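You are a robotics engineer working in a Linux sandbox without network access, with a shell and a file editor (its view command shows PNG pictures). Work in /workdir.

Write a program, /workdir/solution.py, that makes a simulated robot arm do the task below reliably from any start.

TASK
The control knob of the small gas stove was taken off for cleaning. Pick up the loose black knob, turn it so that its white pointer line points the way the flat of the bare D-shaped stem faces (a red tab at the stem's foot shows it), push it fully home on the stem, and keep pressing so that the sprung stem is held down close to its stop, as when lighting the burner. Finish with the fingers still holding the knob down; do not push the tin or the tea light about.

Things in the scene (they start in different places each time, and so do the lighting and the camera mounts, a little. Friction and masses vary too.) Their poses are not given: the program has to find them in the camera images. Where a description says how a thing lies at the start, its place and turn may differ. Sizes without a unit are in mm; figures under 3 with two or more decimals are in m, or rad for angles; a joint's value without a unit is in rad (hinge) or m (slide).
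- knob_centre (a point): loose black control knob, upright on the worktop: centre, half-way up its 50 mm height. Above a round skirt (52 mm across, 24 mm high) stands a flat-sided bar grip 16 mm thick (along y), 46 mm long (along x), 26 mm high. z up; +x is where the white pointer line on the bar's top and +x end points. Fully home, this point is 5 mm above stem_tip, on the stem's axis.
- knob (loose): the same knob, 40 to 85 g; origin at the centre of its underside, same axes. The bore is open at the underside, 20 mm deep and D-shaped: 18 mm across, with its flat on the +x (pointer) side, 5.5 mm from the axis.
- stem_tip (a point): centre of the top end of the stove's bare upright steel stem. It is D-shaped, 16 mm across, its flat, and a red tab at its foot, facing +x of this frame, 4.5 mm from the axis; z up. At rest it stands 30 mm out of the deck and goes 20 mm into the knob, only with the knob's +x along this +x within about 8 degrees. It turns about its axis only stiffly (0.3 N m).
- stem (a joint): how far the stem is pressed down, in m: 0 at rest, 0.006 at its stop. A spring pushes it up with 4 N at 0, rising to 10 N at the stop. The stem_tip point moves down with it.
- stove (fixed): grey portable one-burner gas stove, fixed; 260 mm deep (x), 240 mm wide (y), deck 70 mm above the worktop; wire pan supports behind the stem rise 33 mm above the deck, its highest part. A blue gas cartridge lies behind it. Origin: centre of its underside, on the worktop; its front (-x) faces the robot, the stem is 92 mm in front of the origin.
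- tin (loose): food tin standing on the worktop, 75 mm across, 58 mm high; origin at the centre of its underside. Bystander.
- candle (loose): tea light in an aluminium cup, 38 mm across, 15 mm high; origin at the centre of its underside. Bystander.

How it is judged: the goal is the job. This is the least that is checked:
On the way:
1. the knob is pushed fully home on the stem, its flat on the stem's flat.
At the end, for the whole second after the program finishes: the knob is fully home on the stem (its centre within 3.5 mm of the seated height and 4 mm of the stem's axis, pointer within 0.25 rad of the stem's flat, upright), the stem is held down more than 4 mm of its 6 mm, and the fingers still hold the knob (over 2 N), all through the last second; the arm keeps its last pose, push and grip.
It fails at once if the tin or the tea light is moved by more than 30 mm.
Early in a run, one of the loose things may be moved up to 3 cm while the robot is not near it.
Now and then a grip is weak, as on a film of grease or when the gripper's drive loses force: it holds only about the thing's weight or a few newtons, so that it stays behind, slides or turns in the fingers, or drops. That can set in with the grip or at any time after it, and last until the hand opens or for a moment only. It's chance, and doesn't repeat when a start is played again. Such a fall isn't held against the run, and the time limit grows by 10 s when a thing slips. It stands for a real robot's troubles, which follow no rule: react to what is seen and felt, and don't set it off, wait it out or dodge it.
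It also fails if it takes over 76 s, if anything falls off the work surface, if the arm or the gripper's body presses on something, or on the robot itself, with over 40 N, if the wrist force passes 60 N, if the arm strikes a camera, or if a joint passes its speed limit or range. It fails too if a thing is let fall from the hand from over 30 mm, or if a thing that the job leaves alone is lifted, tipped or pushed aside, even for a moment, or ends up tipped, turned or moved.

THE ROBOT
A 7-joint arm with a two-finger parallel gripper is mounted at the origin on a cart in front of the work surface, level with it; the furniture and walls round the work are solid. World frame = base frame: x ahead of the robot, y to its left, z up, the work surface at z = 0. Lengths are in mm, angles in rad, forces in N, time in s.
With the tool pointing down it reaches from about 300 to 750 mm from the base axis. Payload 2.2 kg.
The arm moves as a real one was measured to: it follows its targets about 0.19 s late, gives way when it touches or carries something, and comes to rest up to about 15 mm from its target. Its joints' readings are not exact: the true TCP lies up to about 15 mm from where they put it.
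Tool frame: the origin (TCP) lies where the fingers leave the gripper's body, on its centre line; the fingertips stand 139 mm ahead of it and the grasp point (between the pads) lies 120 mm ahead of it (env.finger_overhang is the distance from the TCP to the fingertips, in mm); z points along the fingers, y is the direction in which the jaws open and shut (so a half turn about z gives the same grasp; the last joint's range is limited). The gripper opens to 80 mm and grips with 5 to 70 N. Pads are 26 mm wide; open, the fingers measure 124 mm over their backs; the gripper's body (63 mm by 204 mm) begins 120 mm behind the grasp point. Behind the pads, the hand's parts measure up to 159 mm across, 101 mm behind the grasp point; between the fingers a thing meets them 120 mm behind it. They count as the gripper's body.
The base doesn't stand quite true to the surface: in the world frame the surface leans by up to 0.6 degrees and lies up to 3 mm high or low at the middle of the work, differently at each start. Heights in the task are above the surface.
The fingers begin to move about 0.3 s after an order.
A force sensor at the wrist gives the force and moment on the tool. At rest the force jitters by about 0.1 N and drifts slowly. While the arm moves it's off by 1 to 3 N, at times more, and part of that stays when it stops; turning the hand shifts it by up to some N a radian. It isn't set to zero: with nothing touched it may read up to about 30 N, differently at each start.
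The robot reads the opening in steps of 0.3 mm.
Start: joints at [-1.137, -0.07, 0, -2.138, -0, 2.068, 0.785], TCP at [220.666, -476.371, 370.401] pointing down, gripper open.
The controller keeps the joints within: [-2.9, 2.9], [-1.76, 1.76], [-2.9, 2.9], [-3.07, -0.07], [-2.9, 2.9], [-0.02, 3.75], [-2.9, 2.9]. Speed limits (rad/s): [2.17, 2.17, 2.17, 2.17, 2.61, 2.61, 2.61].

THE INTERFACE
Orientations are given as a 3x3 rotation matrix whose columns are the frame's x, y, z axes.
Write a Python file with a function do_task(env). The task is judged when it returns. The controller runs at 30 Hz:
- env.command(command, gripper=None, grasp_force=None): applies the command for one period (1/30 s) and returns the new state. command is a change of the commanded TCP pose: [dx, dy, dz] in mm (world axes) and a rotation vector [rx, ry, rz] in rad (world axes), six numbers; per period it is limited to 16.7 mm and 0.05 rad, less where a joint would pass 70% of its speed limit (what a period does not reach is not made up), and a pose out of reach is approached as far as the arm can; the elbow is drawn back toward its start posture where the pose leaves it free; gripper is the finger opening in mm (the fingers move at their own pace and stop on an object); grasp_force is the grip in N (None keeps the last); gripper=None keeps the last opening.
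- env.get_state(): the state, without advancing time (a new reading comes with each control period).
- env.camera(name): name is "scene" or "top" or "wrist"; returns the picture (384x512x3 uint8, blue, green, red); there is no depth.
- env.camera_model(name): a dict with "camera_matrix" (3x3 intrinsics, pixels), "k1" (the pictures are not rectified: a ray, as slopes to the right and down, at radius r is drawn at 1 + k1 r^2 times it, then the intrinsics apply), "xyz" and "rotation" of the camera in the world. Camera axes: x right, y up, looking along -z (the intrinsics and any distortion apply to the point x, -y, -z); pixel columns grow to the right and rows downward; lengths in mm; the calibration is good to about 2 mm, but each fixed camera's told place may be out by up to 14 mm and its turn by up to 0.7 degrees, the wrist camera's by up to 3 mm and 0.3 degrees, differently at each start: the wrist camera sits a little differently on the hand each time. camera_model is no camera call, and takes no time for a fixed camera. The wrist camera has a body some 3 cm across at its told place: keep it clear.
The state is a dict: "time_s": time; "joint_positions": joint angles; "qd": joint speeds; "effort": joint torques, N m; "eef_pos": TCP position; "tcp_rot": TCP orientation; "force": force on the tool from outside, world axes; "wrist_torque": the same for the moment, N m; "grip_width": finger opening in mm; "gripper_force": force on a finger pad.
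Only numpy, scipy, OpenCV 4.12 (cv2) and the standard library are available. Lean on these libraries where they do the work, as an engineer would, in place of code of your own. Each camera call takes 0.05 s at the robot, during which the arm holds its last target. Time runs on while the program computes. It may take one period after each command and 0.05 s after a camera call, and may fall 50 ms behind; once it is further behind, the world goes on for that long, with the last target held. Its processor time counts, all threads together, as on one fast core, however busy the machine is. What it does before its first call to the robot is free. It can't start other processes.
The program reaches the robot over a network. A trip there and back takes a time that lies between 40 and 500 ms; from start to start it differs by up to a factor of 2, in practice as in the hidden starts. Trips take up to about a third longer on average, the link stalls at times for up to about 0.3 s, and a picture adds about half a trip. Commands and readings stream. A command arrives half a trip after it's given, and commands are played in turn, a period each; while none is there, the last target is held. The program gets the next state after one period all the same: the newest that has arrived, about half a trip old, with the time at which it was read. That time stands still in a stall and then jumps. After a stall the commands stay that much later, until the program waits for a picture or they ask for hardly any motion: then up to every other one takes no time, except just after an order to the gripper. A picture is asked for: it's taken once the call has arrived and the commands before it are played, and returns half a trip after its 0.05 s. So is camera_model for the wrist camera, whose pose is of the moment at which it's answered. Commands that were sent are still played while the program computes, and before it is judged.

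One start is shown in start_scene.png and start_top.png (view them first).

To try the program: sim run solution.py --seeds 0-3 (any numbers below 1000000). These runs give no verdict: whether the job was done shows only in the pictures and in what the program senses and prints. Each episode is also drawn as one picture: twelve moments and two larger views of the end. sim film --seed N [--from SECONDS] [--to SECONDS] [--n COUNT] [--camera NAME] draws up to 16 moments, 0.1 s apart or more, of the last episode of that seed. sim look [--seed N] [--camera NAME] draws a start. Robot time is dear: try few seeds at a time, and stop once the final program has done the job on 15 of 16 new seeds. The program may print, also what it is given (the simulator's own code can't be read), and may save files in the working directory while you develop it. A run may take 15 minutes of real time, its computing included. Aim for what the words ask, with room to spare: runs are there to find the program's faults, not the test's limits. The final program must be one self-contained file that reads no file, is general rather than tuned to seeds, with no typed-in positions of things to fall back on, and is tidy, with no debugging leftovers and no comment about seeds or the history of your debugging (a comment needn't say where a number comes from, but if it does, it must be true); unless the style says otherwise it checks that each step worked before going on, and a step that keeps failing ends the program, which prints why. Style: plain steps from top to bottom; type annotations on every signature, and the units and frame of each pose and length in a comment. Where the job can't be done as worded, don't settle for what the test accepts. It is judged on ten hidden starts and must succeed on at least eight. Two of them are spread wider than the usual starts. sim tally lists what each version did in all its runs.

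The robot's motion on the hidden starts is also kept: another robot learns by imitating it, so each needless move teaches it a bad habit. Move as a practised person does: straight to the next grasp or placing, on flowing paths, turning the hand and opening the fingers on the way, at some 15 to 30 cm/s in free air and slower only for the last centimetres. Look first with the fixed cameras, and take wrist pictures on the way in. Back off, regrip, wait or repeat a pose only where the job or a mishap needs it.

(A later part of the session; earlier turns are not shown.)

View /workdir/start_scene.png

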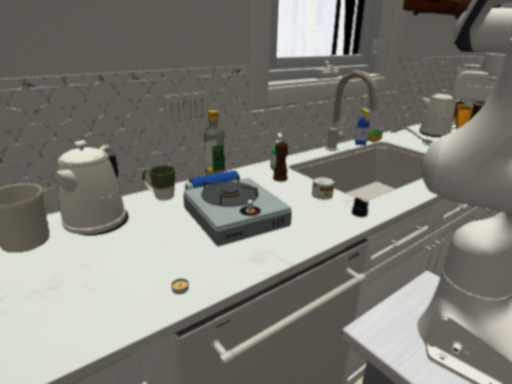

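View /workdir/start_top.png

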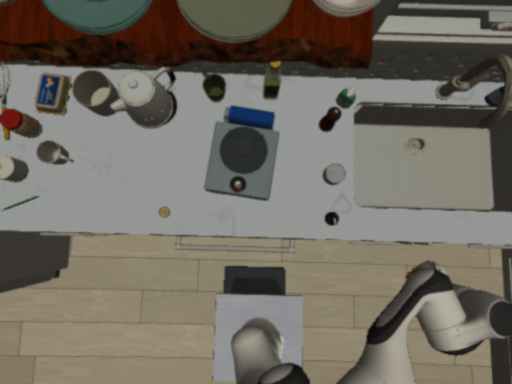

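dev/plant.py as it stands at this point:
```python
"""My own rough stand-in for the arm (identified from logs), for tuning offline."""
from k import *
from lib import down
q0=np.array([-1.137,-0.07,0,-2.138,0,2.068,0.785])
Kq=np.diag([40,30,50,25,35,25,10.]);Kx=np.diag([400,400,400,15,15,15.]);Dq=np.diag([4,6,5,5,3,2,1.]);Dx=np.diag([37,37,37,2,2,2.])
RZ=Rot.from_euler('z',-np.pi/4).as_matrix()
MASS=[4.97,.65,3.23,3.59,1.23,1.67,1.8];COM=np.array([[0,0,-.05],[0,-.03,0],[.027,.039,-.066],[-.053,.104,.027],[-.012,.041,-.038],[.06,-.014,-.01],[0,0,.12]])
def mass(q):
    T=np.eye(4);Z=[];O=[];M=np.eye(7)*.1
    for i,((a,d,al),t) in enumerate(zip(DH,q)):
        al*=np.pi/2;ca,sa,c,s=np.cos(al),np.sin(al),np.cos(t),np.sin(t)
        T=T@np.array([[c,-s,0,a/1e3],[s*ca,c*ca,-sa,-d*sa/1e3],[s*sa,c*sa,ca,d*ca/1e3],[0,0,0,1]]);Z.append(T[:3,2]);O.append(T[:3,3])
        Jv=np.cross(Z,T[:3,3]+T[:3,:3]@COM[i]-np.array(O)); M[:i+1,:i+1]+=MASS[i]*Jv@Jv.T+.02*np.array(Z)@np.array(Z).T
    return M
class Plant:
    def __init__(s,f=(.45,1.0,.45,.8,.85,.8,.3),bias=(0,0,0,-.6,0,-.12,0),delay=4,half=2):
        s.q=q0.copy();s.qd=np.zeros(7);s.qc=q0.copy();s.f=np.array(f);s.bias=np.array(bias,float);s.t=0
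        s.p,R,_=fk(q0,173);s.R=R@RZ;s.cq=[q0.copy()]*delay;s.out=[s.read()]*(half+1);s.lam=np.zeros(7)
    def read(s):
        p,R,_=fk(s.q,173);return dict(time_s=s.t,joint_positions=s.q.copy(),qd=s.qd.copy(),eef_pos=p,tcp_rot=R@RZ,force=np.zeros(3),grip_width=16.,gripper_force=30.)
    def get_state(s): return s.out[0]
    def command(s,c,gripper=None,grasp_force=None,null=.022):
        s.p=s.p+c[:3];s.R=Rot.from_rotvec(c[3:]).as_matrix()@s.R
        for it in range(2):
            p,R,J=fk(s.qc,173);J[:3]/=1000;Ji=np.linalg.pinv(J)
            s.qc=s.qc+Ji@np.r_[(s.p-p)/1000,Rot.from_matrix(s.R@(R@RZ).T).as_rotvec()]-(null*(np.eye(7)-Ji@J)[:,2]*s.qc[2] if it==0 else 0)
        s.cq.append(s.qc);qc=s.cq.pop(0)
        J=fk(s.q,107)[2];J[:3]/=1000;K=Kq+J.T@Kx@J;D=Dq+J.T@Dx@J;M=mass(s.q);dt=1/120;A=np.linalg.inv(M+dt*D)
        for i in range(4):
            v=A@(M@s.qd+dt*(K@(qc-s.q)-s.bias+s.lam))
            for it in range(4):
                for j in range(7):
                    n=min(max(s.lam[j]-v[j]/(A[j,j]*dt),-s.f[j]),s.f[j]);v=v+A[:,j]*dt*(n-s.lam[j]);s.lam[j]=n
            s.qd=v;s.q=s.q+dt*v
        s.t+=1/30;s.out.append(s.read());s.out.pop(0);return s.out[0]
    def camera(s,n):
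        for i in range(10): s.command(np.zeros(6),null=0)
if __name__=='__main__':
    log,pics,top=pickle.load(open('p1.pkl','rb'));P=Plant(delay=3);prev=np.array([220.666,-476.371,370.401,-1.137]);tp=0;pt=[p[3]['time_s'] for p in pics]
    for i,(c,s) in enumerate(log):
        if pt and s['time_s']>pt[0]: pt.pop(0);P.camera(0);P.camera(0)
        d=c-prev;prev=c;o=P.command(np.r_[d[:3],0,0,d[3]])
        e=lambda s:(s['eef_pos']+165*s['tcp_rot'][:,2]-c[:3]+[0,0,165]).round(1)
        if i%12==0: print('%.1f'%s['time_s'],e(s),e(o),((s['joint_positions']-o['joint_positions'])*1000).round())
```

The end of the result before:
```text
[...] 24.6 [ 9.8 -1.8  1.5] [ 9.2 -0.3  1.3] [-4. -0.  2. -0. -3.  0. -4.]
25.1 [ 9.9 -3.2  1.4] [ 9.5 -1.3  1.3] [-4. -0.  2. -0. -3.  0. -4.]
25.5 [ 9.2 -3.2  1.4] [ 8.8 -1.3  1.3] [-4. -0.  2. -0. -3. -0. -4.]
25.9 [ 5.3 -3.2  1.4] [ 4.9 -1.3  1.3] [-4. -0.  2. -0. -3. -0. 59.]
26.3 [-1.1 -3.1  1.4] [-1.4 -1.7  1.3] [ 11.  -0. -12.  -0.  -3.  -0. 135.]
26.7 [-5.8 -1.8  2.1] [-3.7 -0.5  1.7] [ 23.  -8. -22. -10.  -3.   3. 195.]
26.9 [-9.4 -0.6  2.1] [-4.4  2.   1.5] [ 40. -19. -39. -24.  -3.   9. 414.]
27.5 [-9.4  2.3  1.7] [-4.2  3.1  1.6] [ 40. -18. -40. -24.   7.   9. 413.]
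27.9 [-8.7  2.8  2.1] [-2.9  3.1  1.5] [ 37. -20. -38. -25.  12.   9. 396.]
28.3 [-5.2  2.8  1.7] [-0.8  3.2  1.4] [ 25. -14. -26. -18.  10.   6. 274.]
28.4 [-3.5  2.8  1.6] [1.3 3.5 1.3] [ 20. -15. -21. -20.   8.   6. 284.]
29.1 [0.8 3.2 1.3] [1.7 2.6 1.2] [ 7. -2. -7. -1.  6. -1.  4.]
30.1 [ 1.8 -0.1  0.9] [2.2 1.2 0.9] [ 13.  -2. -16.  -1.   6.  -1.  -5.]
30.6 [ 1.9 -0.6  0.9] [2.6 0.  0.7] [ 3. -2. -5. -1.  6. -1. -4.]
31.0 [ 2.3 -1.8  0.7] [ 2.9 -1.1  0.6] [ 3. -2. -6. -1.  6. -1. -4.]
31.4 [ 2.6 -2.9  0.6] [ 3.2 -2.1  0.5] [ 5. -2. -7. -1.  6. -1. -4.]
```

```bash
cd /workdir/dev; python3 - <<'E'
s=open('plant.py').read()
s=s.replace("qc=s.cq.pop(0)","s.qf=qc=getattr(s,'qf',q0)+.35*(s.cq.pop(0)-getattr(s,'qf',q0))").replace("f=(.45,1.0,.45,.8,.85,.8,.3)","f=(.6,1.0,.45,.8,1.0,.8,.3)").replace("Plant(delay=3)","Plant(delay=5)")
open('plant.py','w').write(s)
E
python3 plant.py | awk 'NR%3==0' | cut -c1-50
cat > ctl.py <<'E'
from plant import *
from collections import deque
from multiprocessing import Pool
F=np.array([.5,1.0,.45,.8,.9,.8,.3])
class Arm:
    def __init__(s,env,al,eps,null):
        s.env=env;s.pose=np.array([220.666,-476.371,370.401,-1.137]);s.p=s.pose[:3].copy();s.R=down(s.pose[3]);s.h=np.zeros(7);s.s=env.get_state();s.al=al;s.eps=eps;s.null=null;s.off=np.zeros(6)
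    def step(s,pose):
        q=s.s['joint_positions'];J=fk(q,173)[2];J[:3]/=1000;Ji=np.linalg.pinv(J);d=pose-s.pose
        dq=Ji@np.r_[d[:3]/1000,0,0,d[3]]-s.null*(np.eye(7)-Ji@J)[:,2]*q[2]
        s.h=np.clip(s.h+dq/s.eps,-1,1);Jf=fk(q,107)[2];Jf[:3]/=1000
        s.off+=.5*(J@np.linalg.solve(Kq+Jf.T@Kx@Jf,s.al*F*s.h)-s.off);o=s.off
        p=pose[:3]+o[:3]*1000;R=Rot.from_rotvec(o[3:]).as_matrix()@down(pose[3])
        s.s=s.env.command(np.r_[p-s.p,Rot.from_matrix(R@s.R.T).as_rotvec()]);s.p=p;s.R=R;s.pose=pose.copy()
    def mouth(s): return s.s['eef_pos']+165*s.s['tcp_rot'][:,2]
def mj(t): t=np.clip(t,0,1);return t**3*(10-15*t+6*t*t)
def trial(a):
    seed,al,eps,null,g,verbose=a
    r=np.random.default_rng(seed);P=Plant(f=np.array([.6,1,.45,.8,1,.8,.3])*r.uniform(.85,1.15,7),bias=np.array([0,-.3,0,-.85,0,-.15,0])+r.normal(0,1,7)*[.05,.3,.05,.2,.05,.05,.02],delay=r.integers(4,7),half=r.integers(2,4))
    A=Arm(P,al,eps,null)
    def move(b,T):
        a=A.pose.copy();n=int(T*30)
        for i in range(1,n+1):A.step(a+(b-a)*mj(i/n))
    st=np.array([r.uniform(480,600),r.uniform(-100,150)]);yaw=r.choice([0,2.9])+r.uniform(-.4,.4)
    move(np.array([r.uniform(420,620),r.choice([-200,280]),170,yaw*.7]),4);move(A.pose,1.5)
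    move(np.r_[st-60*np.array([np.cos(yaw),np.sin(yaw)]),295,yaw],2.2);move(A.pose,.6);P.camera(0);A.s=P.get_state()
    a=A.pose.copy();b=np.r_[st-(A.mouth()-a[:3])[:2],0,yaw];out=[];trim=np.zeros(2);hist=deque([trim.copy()]*12,12)
    for i in range(1,100):
        t=i/30;p=a+(b-a)*mj(t/.9);p[2]=295-20*mj(t/1.2)-12*max(0,t-.8)*.8
        e=st-A.mouth()[:2]
        if t>1.3: trim=trim+g*(e-(trim-hist[0]))
        hist.append(trim);p[:2]+=trim;A.step(p);out.append(e)
        if verbose and i%3==0:print('%.1f'%t,e,trim,A.h.round(1))
    return np.abs(np.array(out)[[44,53,62,74,89]])
if __name__=='__main__':
  with Pool(4) as pool:
    for al,eps,null,g in [(0,1,0,.06),(0,1,0,.15),(.8,.002,0,.1),(.8,.002,.022,.1),(.8,.0007,.022,.1),(1,.002,.022,.1),(.8,.002,.022,.2)]:
        o=np.array(pool.map(trial,[(s,al,eps,null,g,0) for s in range(16)]));print(al,eps,null,g,'\n rms',np.sqrt((o**2).mean(0)).ravel().round(1),'max',np.linalg.norm(o,axis=2).max(0).round(1))
E
OMP_NUM_THREADS=1 python3 ctl.py
```

```text
1.1 [-51.3 -43.8   7.9] [-49.4 -42.6   7.2] [-4. -
2.3 [-85.7 -52.8  12.2] [-78.6 -46.9  11.3] [-10. 
3.5 [-3.   2.3  2.3] [-1.7  3.   1.2] [ 6. -7. -7.
5.2 [-1.  -2.2 50.6] [-0.2 -1.  51.5] [ 18.  -1. -
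7.0 [-1.5 -3.  11.4] [-1.1 -2.6 10.9] [ 22.  -4. -
8.2 [-1.7 -2.6  2.6] [-1.4 -3.1  1.7] [ 21.  -4. -
9.9 [  6.3  -5.9 -40.6] [  5.1  -5.9 -37.5] [ 20. 
11.1 [ 30.9 -98.9 -17. ] [ 28.3 -91.8 -15.1] [  9.
12.3 [ 9.4 -0.4 -2.6] [ 8.6 -0.4 -2.5] [ 14.   2. 
14.1 [ 1.4 -4.7 36.3] [ 0.5 -4.2 36.5] [  9.   1. 
15.8 [25.7 -5.2 12.8] [25.4 -4.3 12.8] [  8.  -0. 
17.6 [ 4.3 -4.9 -0. ] [ 3.6 -3.7  0.4] [ 6.  2. -8
18.9 [-0.5 -4.9  1.7] [-0.2 -3.7  1. ] [ 4. -3. -6
20.7 [ 1.9 -4.5  1.7] [ 1.4 -3.3  1.6] [ 2.  0. -4
21.9 [ 0.6 -6.8  1.6] [ 0.1 -5.7  1.4] [ 0. -0. -2
23.1 [ 5.3 -3.8  1.4] [ 4.9 -2.7  1.3] [-1. -0. -1
24.1 [ 7.7 -3.6  1.4] [ 7.3 -2.8  1.3] [-2. -0. -0
25.5 [ 9.2 -3.2  1.4] [ 8.9 -2.1  1.3] [-2. -0.  0
26.7 [-5.8 -1.8  2.1] [-5.8 -1.5  1.7] [ 9. -2. -9
27.9 [-8.7  2.8  2.1] [-5.4  3.9  1.5] [ 27. -13. 
29.1 [0.8 3.2 1.3] [1.4 3.8 1.3] [ 14.  -1. -14.  
31.0 [ 2.3 -1.8  0.7] [ 2.7 -0.3  0.7] [ 10.  -1. 
0 1 0 0.06 
 rms [9.  2.6 8.9 2.5 6.6 1.8 4.  1.1 2.4 0.6] max [17.5 16.8 11.3  8.6  5.3]
0 1 0 0.15 
 rms [9.  2.6 8.1 2.3 4.  1.2 2.1 0.5 1.5 0.3] max [17.5 15.8  9.4  4.8  3.3]
0.8 0.002 0 0.1 
 rms [2.8 2.7 2.2 1.8 0.9 1.1 0.5 1.1 0.8 0.3] max [6.5 5.3 2.4 2.3 1.5]
0.8 0.002 0.022 0.1 
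 rms [2.7 1.7 2.2 1.4 1.1 0.8 0.6 0.5 0.9 0.2] max [5.5 4.2 2.3 1.7 1.5]
0.8 0.0007 0.022 0.1 
 rms [3.1 1.8 2.4 1.5 0.9 0.8 0.8 0.3 0.9 0.3] max [6.  4.7 2.  1.3 1.8]
1 0.002 0.022 0.1 
 rms [1.9 1.5 1.6 1.2 1.  0.9 0.4 0.3 0.2 0.3] max [5.6 4.4 2.9 1.2 0.8]
0.8 0.002 0.022 0.2 
 rms [2.7 1.7 2.  1.3 0.7 0.7 0.8 0.3 0.9 0.3] max [5.5 3.8 2.  1.7 2. ]
```

```bash
cd /workdir; cat > solution.py <<'E'
"""Pick up the stove's loose knob, fit it on the D-shaped stem and hold it pressed down.

Units: lengths in mm, angles in rad, forces in N, times in s, unless a comment says otherwise.
World frame: the robot's base, z up.
Hand frame: origin between the fingertips, x toward the wrist camera, z back toward the wrist
(so z is up when the fingers point down).
Knob frame: origin at the centre of its underside (the bore's mouth), x along the pointer, z up.
A pose is [x, y, z, yaw, pitch]: an origin, a turn about z, then a turn about the turned y.
"""
from collections import deque
from dataclasses import dataclass, replace
from typing import Any, Callable, Optional

import cv2
import numpy as np
from scipy.interpolate import CubicHermiteSpline
from scipy.ndimage import gaussian_filter1d
from scipy.optimize import least_squares
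from scipy.spatial.transform import Rotation

Array = np.ndarray

# The things (mm).
SKIRT_HEIGHT = 24.0
SKIRT_PROFILE = ((26.0, 0.0), (25.8, 6.0), (24.3, 21.0), (22.5, 24.0))  # radius, height
KNOB_HEIGHT = 50.0
BAR_LENGTH, BAR_THICKNESS = 46.0, 16.0
LINE_START, LINE_END, LINE_HALF_WIDTH = -1.5, 22.0, 3.2  # white line on the bar's top, knob frame
BORE_DEPTH = 20.0
DECK_HEIGHT = 70.0
DIAL_RADIUS = 30.0  # black disc on the deck round the stem
STEM_HEIGHT = 29.0  # tip above the dial's face
STEM_RADIUS, STEM_FLAT, STEM_TRAVEL = 8.0, 4.5, 6.0

# The robot.
PERIOD = 1 / 30
OVERHANG = 139.0  # TCP to fingertips
START_POSE = np.array([220.666, -476.371, 370.401 - OVERHANG, -1.137, 0.0])  # hand in world
LINKS = ((0, 333, 0), (0, 0, -1), (0, 316, 1), (82.5, 0, 1), (-82.5, 384, -1), (0, 0, 1),
         (88, 0, 1))  # modified Denavit-Hartenberg a (mm), d (mm), alpha (quarter turns)
FLANGE, FLANGE_TO_TCP = 107.0, 66.0  # along the last joint's axis
WRIST_ZERO = np.pi / 4  # last joint's angle when the hand's x points away from the base
WRIST_RANGE = 2.72  # usable turn of the last joint either way
JOINT_SPEED = 0.6 * np.array([2.17, 2.17, 2.17, 2.17, 2.61, 2.61, 2.61])  # rad/s
# A spring-and-friction model of how the arm follows its target.
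JOINT_SPRING = np.diag([40.0, 30.0, 50.0, 25.0, 35.0, 25.0, 10.0])  # N m/rad
FLANGE_SPRING = np.diag([4e-4] * 3 + [15.0] * 3)  # N m/mm^2 (that is 0.4 N/mm), N m/rad
JOINT_FRICTION = np.array([0.5, 0.95, 0.45, 0.76, 0.85, 0.76, 0.28])  # N m
ELBOW_RETURN = 0.022  # share of the third joint's angle that the controller takes back per period
REPLY_PERIODS = 12  # from a command until its effect shows in the readings

# The plan.
REACH = (300.0, 790.0)  # distances from the base axis at which things are looked for
TRAVEL_SPEED, TURN_SPEED, RAMP_TIME = 280.0, 1.35, 0.5  # mm/s, rad/s, s
OPENING, WIDE_OPENING, GRIP_FORCE = 44.0, 56.0, 45.0
SKIRT_GAP = 3.0  # fingertips above the skirt in the grasp
KNOB_LOOK = np.array([-30.0, 0.0, 135.0])  # fingertips from the knob, in the hand's axes
STEM_LOOK = np.array([-58.0, 0.0, 28.0])  # bore's mouth from the stem's tip, in the hand's axes
PRESS_FORCE = 17.0
ATTEMPTS = 4


class Failure(Exception):
    """The job cannot go on."""


class Mishap(Exception):
    """A step went wrong in a way that another try may mend."""


# ---------------------------------------------------------------- geometry

def wrap(angle: float) -> float:
    """The same angle within half a turn of zero."""
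    return (angle + np.pi) % (2 * np.pi) - np.pi


def axes(yaw: float, pitch: float = 0.0) -> Array:
    """Rotation matrix of a pose."""
    cy, sy, cp, sp = np.cos(yaw), np.sin(yaw), np.cos(pitch), np.sin(pitch)
    return np.array([[cy * cp, -sy, cy * sp], [sy * cp, cy, sy * sp], [-sp, 0.0, cp]])


def place(pose: Array, points: Array) -> Array:
    """Points of a body's own frame in the frame that its pose is given in."""
    return points @ axes(pose[3], pose[4]).T + pose[:3]


def circle(radius: float, height: float = 0.0, count: int = 90) -> Array:
    """Points round the z axis, anticlockwise from +x."""
    angle = np.linspace(0, 2 * np.pi, count, endpoint=False)
    return np.c_[radius * np.cos(angle), radius * np.sin(angle), np.full(count, height)]


def kinematics(joints: Array, beyond_flange: float = FLANGE_TO_TCP + OVERHANG) -> tuple[Array, Array, Array]:
    """World position of a point on the hand's axis (the fingertips unless told otherwise),
    the hand's axes, and that point's Jacobian (mm/rad above rad/rad)."""
    frame, origins, hinges = np.eye(4), [], []
    for (a, d, quarter), angle in zip(LINKS, joints):
        ca, sa, c, s = 1 - abs(quarter), quarter, np.cos(angle), np.sin(angle)
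        frame = frame @ np.array([[c, -s, 0, a], [s * ca, c * ca, -sa, -d * sa],
                                  [s * sa, c * sa, ca, d * ca], [0, 0, 0, 1]])
        origins.append(frame[:3, 3])
        hinges.append(frame[:3, 2])
    point = frame[:3, 3] + (FLANGE + beyond_flange) * frame[:3, 2]
    jacobian = np.vstack([np.cross(hinges, point - np.array(origins)).T, np.array(hinges).T])
    return point, frame[:3, :3] @ axes(-WRIST_ZERO) * [1, -1, -1], jacobian


# ---------------------------------------------------------------- seeing

@dataclass
class View:
    """A picture and its camera. Everything found in it is in the frame of `xyz` and `rotation`."""
    image: Array
    camera_matrix: Array
    k1: float
    xyz: Array
    rotation: Array

    def project(self, points: Array) -> Array:
        """Pixel (column, row) of each point."""
        local = (points - self.xyz) @ self.rotation
        slope = local[..., :2] * [-1, 1] / local[..., 2:]
        slope = slope * (1 + self.k1 * np.sum(slope ** 2, axis=-1, keepdims=True))
        return slope * np.diag(self.camera_matrix)[:2] + self.camera_matrix[:2, 2]

    def colours(self, points: Array) -> Array:
        """Blue, green and red seen at a two-dimensional array of points."""
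        return sample(self.image.astype(np.float32), self.project(points))

    def moved(self, origin: Array, rotation: Array) -> "View":
        """The same view in an outer frame, given the present frame's origin and axes there."""
        return replace(self, xyz=origin + rotation @ self.xyz, rotation=rotation @ self.rotation)


def sample(image: Array, pixels: Array) -> Array:
    """An image's values at a two-dimensional array of fractional pixels."""
    return cv2.remap(image, pixels.astype(np.float32), None, cv2.INTER_LINEAR, borderMode=cv2.BORDER_REPLICATE)


def redness(colours: Array) -> Array:
    """Positive where a colour is as red as the tab."""
    return colours[..., 2] - 1.4 * colours[..., :2].max(axis=-1) - 6


def dark_discs(view: View, centre: Array, half_side: float, radius: float, cell: float) -> list[Array]:
    """Centres of dark discs in a level square about `centre`, clearest first; `cell` is the grid's pitch."""
    steps = np.arange(-half_side - radius, half_side + radius, cell)
    grid = centre + np.stack([*np.meshgrid(steps, steps), np.zeros((len(steps),) * 2)], axis=-1)
    shade = cv2.GaussianBlur(np.log(view.colours(grid)[..., 1] + 8), None, 2.0 / cell)
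    slope_y, slope_x = np.gradient(shade, cell)
    scale = np.hypot(slope_x, slope_y) + 0.03
    span = np.arange(-int(radius / cell) - 3, int(radius / cell) + 4) * cell
    x, y = np.meshgrid(span, span)
    distance = np.hypot(x, y) + 1e-9
    rim = np.exp(-0.5 * ((distance - radius) / 2.0) ** 2)
    rim /= rim.sum() * distance
    score = cv2.filter2D(slope_x / scale, -1, rim * x) + cv2.filter2D(slope_y / scale, -1, rim * y)
    peaks = (score == cv2.dilate(score, np.ones((int(radius / cell) | 1,) * 2))) & (score > 0.25)
    return list(grid[peaks][np.argsort(-score[peaks])])


def tab_direction(view: View, dial: Array) -> Optional[float]:
    """Yaw of the red tab about the dial's centre; None if there is no tab."""
    rings = np.stack([circle(radius, 1.0, 180) for radius in np.arange(14.0, 23.0)])
    weight = np.clip(redness(view.colours(dial + rings)), 0, None)
    if np.count_nonzero(weight) < 12:
        return None
    x, y, _ = np.tensordot(weight, rings, 2)
    return float(np.arctan2(y, x))


def pointer_direction(view: View, knob: Array) -> float:
    """Rough yaw of the white line of an upright knob whose origin is at `knob`."""
    rings = np.stack([circle(radius, KNOB_HEIGHT, 72) for radius in np.arange(4.0, 15.0)])
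    brightness = view.colours(knob + rings)[..., 0].min(axis=0)
    return float(np.argmax(gaussian_filter1d(brightness, 2, mode="wrap")) * 2 * np.pi / 72)


def survey(view: View) -> tuple[Optional[Array], Optional[Array]]:
    """Rough world poses of the knob and of the stem's tip from the overhead picture."""
    knob = stem = None
    for spot in dark_discs(view, np.array([REACH[1] / 2, 0.0, SKIRT_HEIGHT]), 600.0, 27.0, 3.0):
        if not REACH[0] < np.hypot(*spot[:2]) < REACH[1]:
            continue
        dial = spot + (view.xyz - spot) * (DECK_HEIGHT - spot[2]) / (view.xyz[2] - spot[2])
        flat = tab_direction(view, dial)
        if flat is not None and stem is None:
            stem = np.r_[dial + [0, 0, STEM_HEIGHT], flat, 0.0]
        elif flat is None and knob is None:
            origin = np.r_[spot[:2], 0.0]
            knob = np.r_[origin, pointer_direction(view, origin), 0.0]
    return knob, stem


# An outline gives, for a pose, points of the body's own frame that lie on a visible edge,
# and for each the direction in the picture from the edge's dark side to its light side.
Outline = Callable[[View, Array], tuple[Array, Array]]


def edge_normals(pixels: Array) -> Array:
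    """Outward normals along a convex loop of pixels."""
    along = np.roll(pixels, -1, axis=0) - np.roll(pixels, 1, axis=0)
    normals = along[:, ::-1] * [1, -1] / np.linalg.norm(along, axis=1, keepdims=True)
    return normals * np.sign(np.sum(normals * (pixels - pixels.mean(axis=0)), axis=1, keepdims=True))


def dial_outline(view: View, pose: Array) -> tuple[Array, Array]:
    """The dial's rim against the deck."""
    points = circle(DIAL_RADIUS)
    return points, edge_normals(view.project(place(pose, points)))


def tip_outline(view: View, pose: Array) -> tuple[Array, Array]:
    """The stem's bright D-shaped end."""
    points = circle(STEM_RADIUS, count=48)
    points[:, 0] = np.minimum(points[:, 0], STEM_FLAT)
    return points, -edge_normals(view.project(place(pose, points)))


def knob_outline(view: View, pose: Array) -> tuple[Array, Array]:
    """The skirt's silhouette where the bar does not hide it, and the white line's edges."""
    skirt = np.vstack([circle(radius, height) for radius, height in SKIRT_PROFILE])
    pixels = view.project(place(pose, skirt))
    rim = cv2.convexHull(pixels.astype(np.float32), returnPoints=False)[:, 0]
    corners = np.array([[x * BAR_LENGTH / 2, y * BAR_THICKNESS / 2, z]
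                        for x in (-1, 1) for y in (-1, 1) for z in (SKIRT_HEIGHT, KNOB_HEIGHT)])
    bar = cv2.convexHull(view.project(place(pose, corners)).astype(np.float32))
    clear = np.array([cv2.pointPolygonTest(bar, tuple(pixel), True) < -1.5 for pixel in pixels[rim]])
    points, normals = [skirt[rim][clear]], [edge_normals(pixels[rim])[clear]]
    along, across = np.linspace(LINE_START + 2, LINE_END - 2, 12), np.linspace(-1.5, 1.5, 5)
    for x, y, inward in ((along, LINE_HALF_WIDTH, (0, -1, 0)), (along, -LINE_HALF_WIDTH, (0, 1, 0)),
                         (LINE_START, across, (1, 0, 0))):
        edge = np.stack(np.broadcast_arrays(x, y, KNOB_HEIGHT), axis=1)
        step = view.project(place(pose, edge + inward)) - view.project(place(pose, edge))
        points.append(edge)
        normals.append(step / np.linalg.norm(step, axis=1, keepdims=True))
    return np.vstack(points), np.vstack(normals)


def fit(view: View, outline: Outline, guess: Array, spread: Array,
        reaches: tuple[float, ...] = (6, 3, 2, 1.5)) -> tuple[Array, float]:
    """Move a pose until its outline lies on the picture's edges.

    `spread` is how far each part of the guess may be out (0 keeps it), `reaches` how far edges are
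    looked for in each round (pixels). Returns the pose and the share of the outline that matched.
    """
    blue = view.image[..., 0].astype(np.float32)
    free = spread > 0
    basis, shift = np.diag(spread)[:, free], np.zeros(np.count_nonzero(free))
    for reach in reaches:
        pose = guess + basis @ shift
        points, normals = outline(view, pose)
        offsets = np.arange(-reach - 1, reach + 1.1, 0.25)
        lines = view.project(place(pose, points))[:, None] + normals[:, None] * offsets[:, None]
        rise = 4 * gaussian_filter1d(sample(blue, lines), 2.5, axis=1, order=1, mode="nearest")
        rows, best = np.arange(len(points)), rise[:, 4:-4].argmax(axis=1) + 4
        before, peak, after = (rise[rows, best + k] for k in (-1, 0, 1))
        fraction = np.clip(0.5 * (after - before) / np.maximum(2 * peak - before - after, 1e-6), -1, 1)
        edges = lines[rows, best] + normals * 0.25 * fraction[:, None]
        seen = peak > 5
        if np.count_nonzero(seen) < 12:
            return guess, 0.0

        def misfit(trial: Array) -> Array:
            """Distances from the edges (pixels), then a light pull toward the guess."""
            pixels = view.project(place(guess + basis @ trial, points[seen]))
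            return np.r_[np.sum((pixels - edges[seen]) * normals[seen], axis=1), 0.3 * trial]

        result = least_squares(misfit, shift, loss="cauchy", f_scale=reach / 5, max_nfev=12, ftol=1e-3)
        shift = result.x
    return guess + basis @ shift, np.count_nonzero(np.abs(result.fun[:-len(shift)]) < 0.6) / len(points)


def find_knob(view: View, near: Array, half_side: float) -> Optional[Array]:
    """World pose of the upright knob in a wrist picture, looked for round the point `near`."""
    for spot in dark_discs(view, near + [0, 0, SKIRT_HEIGHT / 2], half_side, 26.0, 2.0)[:3]:
        origin = spot - [0, 0, SKIRT_HEIGHT / 2]
        guess = np.r_[origin, pointer_direction(view, origin), 0.0]
        pose, match = fit(view, knob_outline, guess, np.array([10, 10, 20, 0.5, 0]))
        if match > 0.6:
            return pose
    return None


def find_stem(view: View, near: Array) -> Optional[Array]:
    """World pose of the stem's tip in a wrist picture, looked for round the point `near`."""
    for spot in dark_discs(view, near - [0, 0, STEM_HEIGHT], 70.0, DIAL_RADIUS, 2.0)[:3]:
        dial, match = fit(view, dial_outline, np.r_[spot, 0.0, 0.0], np.array([10, 10, 20, 0, 0]))
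        flat = tab_direction(view, dial[:3])
        if match > 0.5 and flat is not None:
            above_dial = np.r_[dial[:3] + [0, 0, STEM_HEIGHT], flat, 0.0]
            tip, match = fit(view, tip_outline, above_dial, np.array([0.5, 0.5, 0, 0, 0]), (2, 1.5))
            return tip if match > 0.6 else above_dial
    return None


def find_held_knob(view: View, expected: Array) -> Optional[Array]:
    """Pose of the knob in the hand frame, from a view in that frame."""
    pose, match = fit(view, knob_outline, expected, np.array([5, 5, 5, 0.02, 0.1]))
    return pose if match > 0.35 else None


# ---------------------------------------------------------------- moving

def eased(time: float, duration: float) -> float:
    """Share of a move done at `time`: a smooth start, steady speed, a smooth stop."""
    ramp = min(RAMP_TIME, duration / 2)
    time = min(max(time, 0.0), duration)
    if time > duration / 2:
        return 1 - eased(duration - time, duration)
    covered = time - ramp / 2 if time > ramp else (time - ramp / np.pi * np.sin(np.pi * time / ramp)) / 2
    return covered / (duration - ramp)


def time_for(distance: float, speed: float) -> float:
    """Duration of an eased move with the given top speed."""
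    cruise = abs(distance) / speed
    return cruise + RAMP_TIME if cruise > RAMP_TIME else max(2 * np.sqrt(cruise * RAMP_TIME), 0.3)


class Arm:
    """Leads the hand through world poses, making up for the arm's sag and its joints' friction."""

    def __init__(self, env: Any) -> None:
        self.env = env
        self.pose = START_POSE.copy()  # where the hand is wanted
        self.trim = np.zeros(5)  # added to the wanted pose against the sag
        self.lean = np.zeros(7)  # which way each joint is being led, -1 to 1
        self.lead = np.zeros(6)  # shift and rotation vector that overcome the friction, world axes
        self.target = START_POSE[:3] + [0, 0, OVERHANG], axes(START_POSE[3])  # last sent TCP, hand axes
        self.holding = False
        model = env.camera_model("wrist")
        self.state = env.get_state()
        origin, rotation = self.hand()
        self.camera = View(np.empty(0), **model).moved(-rotation.T @ origin, rotation.T)  # hand frame

    def hand(self) -> tuple[Array, Array]:
        """The hand's origin and axes in the world, as last read."""
        rotation = self.state["tcp_rot"] * [1, -1, -1]
        return self.state["eef_pos"] - OVERHANG * rotation[:, 2], rotation

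    def twist_to(self, pose: Array) -> Array:
        """Shift and rotation vector from the wanted pose to another, world axes."""
        change = pose - self.pose
        return np.r_[change[:3], change[4] * axes(pose[3])[:, 1] + [0, 0, change[3]]]

    def step(self, pose: Array, opening: Optional[float] = None) -> None:
        """One control period toward a hand pose."""
        joints = self.state["joint_positions"]
        jacobian, at_flange = kinematics(joints)[2], kinematics(joints, 0.0)[2]
        inverse = np.linalg.pinv(jacobian)
        elbow = -ELBOW_RETURN * joints[2] * (np.eye(7) - inverse @ jacobian)[:, 2]
        self.lean = np.clip(self.lean + (inverse @ self.twist_to(pose) + elbow) / 0.002, -1, 1)
        spring = JOINT_SPRING + at_flange.T @ FLANGE_SPRING @ at_flange
        self.lead += 0.5 * (jacobian @ np.linalg.solve(spring, JOINT_FRICTION * self.lean) - self.lead)
        self.pose = pose.copy()
        aim = pose + self.trim
        rotation = Rotation.from_rotvec(self.lead[3:]).as_matrix() @ axes(aim[3], aim[4])
        tcp = aim[:3] + self.lead[:3] + OVERHANG * rotation[:, 2]
        change = np.r_[tcp - self.target[0], Rotation.from_matrix(rotation @ self.target[1].T).as_rotvec()]
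        self.state = self.env.command(change, gripper=opening, grasp_force=GRIP_FORCE)
        self.target = tcp, rotation
        if self.holding and self.state["grip_width"] < BAR_THICKNESS - 4:
            raise Mishap("the knob slipped out of the fingers")

    def move(self, goal: Array, opening: Optional[float] = None, rise_first: float = 0.0,
             sink_last: float = 0.0, speed: float = TRAVEL_SPEED) -> None:
        """One flowing move. The change of height may start earlier or end later than the rest (s)."""
        start, change = self.pose.copy(), goal - self.pose
        level = max(time_for(np.linalg.norm(change[:2]), speed), time_for(np.abs(change[3:]).max(), TURN_SPEED))
        upright = time_for(change[2], speed)
        if not rise_first:
            upright = max(upright, level + sink_last)
            level = upright - sink_last

        def pose_at(time: float) -> Array:
            """The hand's pose at a time along the move."""
            share = np.full(5, eased(time - rise_first, level))
            share[2] = eased(time, upright)
            return start + share * change

        time = 0.0
        while time < max(rise_first + level, upright):
            inverse = np.linalg.pinv(kinematics(self.state["joint_positions"])[2])
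            haste = np.abs(inverse @ self.twist_to(pose_at(time + PERIOD))) / (JOINT_SPEED * PERIOD)
            time += PERIOD / max(1.0, haste.max())
            self.step(pose_at(time), opening)
            opening = None

    def settle(self, speed: float) -> None:
        """Hold the pose until the fingertips move slower than `speed` (mm/s)."""
        for _ in range(45):
            velocity = kinematics(self.state["joint_positions"])[2] @ self.state["qd"]
            if np.linalg.norm(velocity[:3]) + 100 * np.linalg.norm(velocity[3:]) < speed:
                return
            self.step(self.pose)

    def look(self) -> tuple[View, View]:
        """A wrist picture, in the hand frame and in the world frame. Also notes how the arm sags here."""
        before = self.state
        image = self.env.camera("wrist")
        self.state = after = self.env.get_state()
        times = before["time_s"], max(after["time_s"], before["time_s"] + PERIOD)
        path = CubicHermiteSpline(times, [s["joint_positions"] for s in (before, after)],
                                  [s["qd"] for s in (before, after)])
        origin, rotation, _ = kinematics(path(times[0] + 0.62 * (times[1] - times[0])))
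        in_hand = replace(self.camera, image=image)
        now, turned = self.hand()
        sag = np.r_[now - self.pose[:3], wrap(np.arctan2(turned[1, 0], turned[0, 0]) - self.pose[3]), 0.0]
        self.pose += sag
        self.trim -= sag
        return in_hand, in_hand.moved(origin, rotation)


# ---------------------------------------------------------------- the steps

def wrist_limits(point: Array) -> tuple[float, float]:
    """Lowest and highest yaw that the hand can take above a world point."""
    middle = np.arctan2(point[1], point[0]) + WRIST_ZERO
    return middle - WRIST_RANGE, middle + WRIST_RANGE


def choose_grasp(arm: Arm, knob: Array, stem: Array) -> tuple[float, float]:
    """The hand's yaw for the grasp and the pointer's yaw in the hand (0 or pi), for the least turning.

    Where the wrist's range falls a little short of the bar, the closing fingers turn the knob the rest.
    """
    options = []
    for half_turns in range(-3, 4):
        square = wrap(knob[3]) + half_turns * np.pi
        grasp = float(np.clip(square, *wrist_limits(knob)))
        pointer = np.pi * (half_turns % 2)
        fitting = fitting_yaw(stem, pointer)
        low, high = wrist_limits(stem)
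        if low + 0.08 < fitting < high - 0.08:
            cost = abs(grasp - arm.pose[3]) + abs(fitting - grasp) + 25 * abs(grasp - square)
            options.append((cost, grasp, pointer))
    return min(options)[1:]


def fitting_yaw(stem: Array, pointer: float) -> float:
    """The hand's yaw that lays the pointer (yaw in the hand) along the stem's flat."""
    middle = float(np.mean(wrist_limits(stem)))
    return middle + wrap(stem[3] - pointer - middle)


def pick_up(arm: Arm, knob: Array, stem: Array) -> tuple[Array, Array]:
    """Grasp the bar of the knob, whose world pose is roughly known. Returns its pose in the world and in the hand."""
    yaw, _ = choose_grasp(arm, knob, stem)
    arm.move(np.r_[knob[:3] + axes(yaw) @ KNOB_LOOK, yaw, 0.0], OPENING)
    arm.settle(90.0)
    seen = find_knob(arm.look()[1], knob[:3], 90.0)
    print("knob", seen, knob)
    if seen is None:
        raise Failure("the wrist camera does not see the knob")
    yaw, pointer = choose_grasp(arm, seen, stem)
    grasp = np.r_[seen[:3] + [0, 0, SKIRT_HEIGHT + SKIRT_GAP], yaw, 0.0]
    arm.move(grasp, sink_last=0.3, speed=200.0)
    arm.step(grasp, 0.0)
    for _ in range(45):
        arm.step(grasp)
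        if arm.state["gripper_force"] > GRIP_FORCE / 2:
            break
    print("grasp", arm.hand()[0] - grasp[:3], arm.state["grip_width"], arm.state["gripper_force"])
    origin, rotation = arm.hand()
    offset = (seen[:3] - origin) @ rotation
    arm.holding = True
    return seen, np.r_[offset[0], 0.0, offset[2], pointer, 0.0]


def hand_over(stem: Array, held: Array, offset: Array) -> Array:
    """World pose of the hand that holds the knob upright, lined up with the stem, its mouth at `offset` from the tip."""
    yaw, pitch = fitting_yaw(stem, held[3]), -held[4] * np.cos(held[3])
    return np.r_[stem[:3] + axes(yaw) @ offset - axes(yaw, pitch) @ held[:3], yaw, pitch]


def carry(arm: Arm, stem: Array, held: Array) -> tuple[Array, Array]:
    arm.move(hand_over(stem, held, STEM_LOOK), rise_first=0.35)
    arm.settle(8.0)
    in_hand, in_world = arm.look()
    seen, gripped = find_stem(in_world, stem[:3]), find_held_knob(in_hand, held)
    print("stem", seen, stem, "held", gripped, held)
    if seen is None or gripped is None:
        raise Failure("cannot see")
    return seen, gripped


def mouth(arm: Arm, held: Array) -> Array:
    origin, rotation = arm.hand()
    return origin + rotation @ held[:3]


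def push_on(arm: Arm, stem: Array, held: Array) -> None:
    goal = hand_over(stem, held, np.zeros(3))
    arm.move(goal + [0, 0, 10, 0, 0], speed=150.0)
    zero = arm.state["force"]
    nudges = deque([np.zeros(2)] * REPLY_PERIODS, REPLY_PERIODS)
    height, speed = 10.0, 0.0
    for tick in range(300):
        error = stem[:3] - mouth(arm, held)
        push = arm.state["force"][2] - zero[2]
        if tick == REPLY_PERIODS:
            zero = arm.state["force"]
        if tick >= REPLY_PERIODS and error[2] < 0:
            nudges.append(nudges[-1] + 0.12 * (error[:2] - nudges[-1] + nudges[0]))
        lined_up = tick > REPLY_PERIODS and np.linalg.norm(error[:2]) < 0.6
        wanted = 25.0 if lined_up or height < 2 else min(8.0, 2 * max(height - 3, 0))
        speed += 0.3 * (wanted - speed)
        height -= speed * PERIOD
        arm.step(goal + np.r_[nudges[-1], height, 0, 0])
        if tick % 3 == 0:
            print(round(arm.state["time_s"], 2), error.round(2), nudges[-1].round(1), round(height, 1), (arm.state["force"] - zero).round(1), round(arm.state["gripper_force"], 1))
        if push > 13:
            break
    for _ in range(20):
        arm.step(arm.pose)
    print(stem[:3] - mouth(arm, held), arm.state["force"] - zero)


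def do_task(env: Any) -> None:
    arm = Arm(env)
    knob, stem = survey(View(env.camera("top"), **env.camera_model("top")))
    knob, held = pick_up(arm, knob, stem)
    stem[2] += knob[2]
    stem, held = carry(arm, stem, held)
    push_on(arm, stem, held)
E
cat > dev/rec.py <<'E'

# ---- development recorder
import pickle as _pk, time as _tm, os as _os
_task = do_task
class _Rec:
    def __init__(s, env): s.env=env; s.log=[]; s.pics=[]; s.models={}; s.finger_overhang=env.finger_overhang; s.t=_tm.process_time(); s.cpu=[]
    def _c(s): s.cpu.append(_tm.process_time()-s.t)
    def command(s,c,gripper=None,grasp_force=None):
        s._c(); r=s.env.command(c,gripper=gripper,grasp_force=grasp_force); s.log.append((np.array(c),gripper,r)); s.t=_tm.process_time(); return r
    def get_state(s): return s.env.get_state()
    def camera(s,n):
        a=s.env.get_state(); im=s.env.camera(n); s.pics.append((n,im,a,s.env.get_state(),len(s.log))); s.t=_tm.process_time(); return im
    def camera_model(s,n): s.models[n]=s.env.camera_model(n); return s.models[n]
_calls=[]
def _spy(name):
    f=globals()[name]
    def g(*a):
        r=f(*a); _calls.append((name,[vars(x) if isinstance(x,View) else (x.copy() if hasattr(x,'copy') else x) for x in a],r)); return r
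    globals()[name]=g
for _n in ('survey','find_knob','find_stem','find_held_knob'): _spy(_n)
def do_task(env):
    np.set_printoptions(precision=2,suppress=True,linewidth=200)
    r=_Rec(env); _calls.clear()
    try: _task(r)
    finally:
        s=env.get_state(); im=env.camera('wrist'); r.pics.append(('end',im,s,s,len(r.log)))
        name='dev/runs/%d.pkl'%int(_tm.time()*1000%1e10); _os.makedirs('dev/runs',exist_ok=True)
        _pk.dump(dict(log=r.log,pics=r.pics,models=r.models,calls=_calls,cpu=r.cpu),open(name,'wb')); print('END',round(s['time_s'],2),name,'cpu',np.sort(r.cpu)[-3:],np.median(r.cpu))
E
cat > dev/t_top.py <<'E'
import sys; sys.path.insert(0,'/workdir')
from solution import *
import pickle,glob,time
np.set_printoptions(precision=2,suppress=True)
m=pickle.load(open('/workdir/dev/p0_397587.pkl','rb'))[0]['top'][1]
out=[]
for i in range(48):
    im=cv2.imread(f'/workdir/dev/tops/{i}.png'); v=View(im,**m); t=time.time(); k,s=survey(v); t=time.time()-t
    row=[]
    for p,h in ((k,50),(s,-29)):
        if p is None: row.append(np.zeros((150,150,3),np.uint8)); print(i,'none'); continue
        c=v.project(p[:3]+[0,0,h]); e=v.project(place(p,np.array([45.,0,h])))-c
        b=cv2.resize(np.clip(cv2.getRectSubPix(im,(30,30),tuple(c))*1.6,0,255).astype(np.uint8),None,fx=5,fy=5,interpolation=cv2.INTER_CUBIC)
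        cv2.circle(b,(75,75),1,(0,255,0),-1); cv2.line(b,tuple((75+e*3.5).astype(int).tolist()),tuple((75+e*5).astype(int).tolist()),(0,255,0)); row.append(b)
    out.append(np.hstack(row))
print(t)
cv2.imwrite('/workdir/m.png',np.vstack([np.hstack(out[i:i+6]) for i in range(0,48,6)]))
E
python3 dev/t_top.py
```

View /workdir/m.png

```text
0.03338885307312012
```

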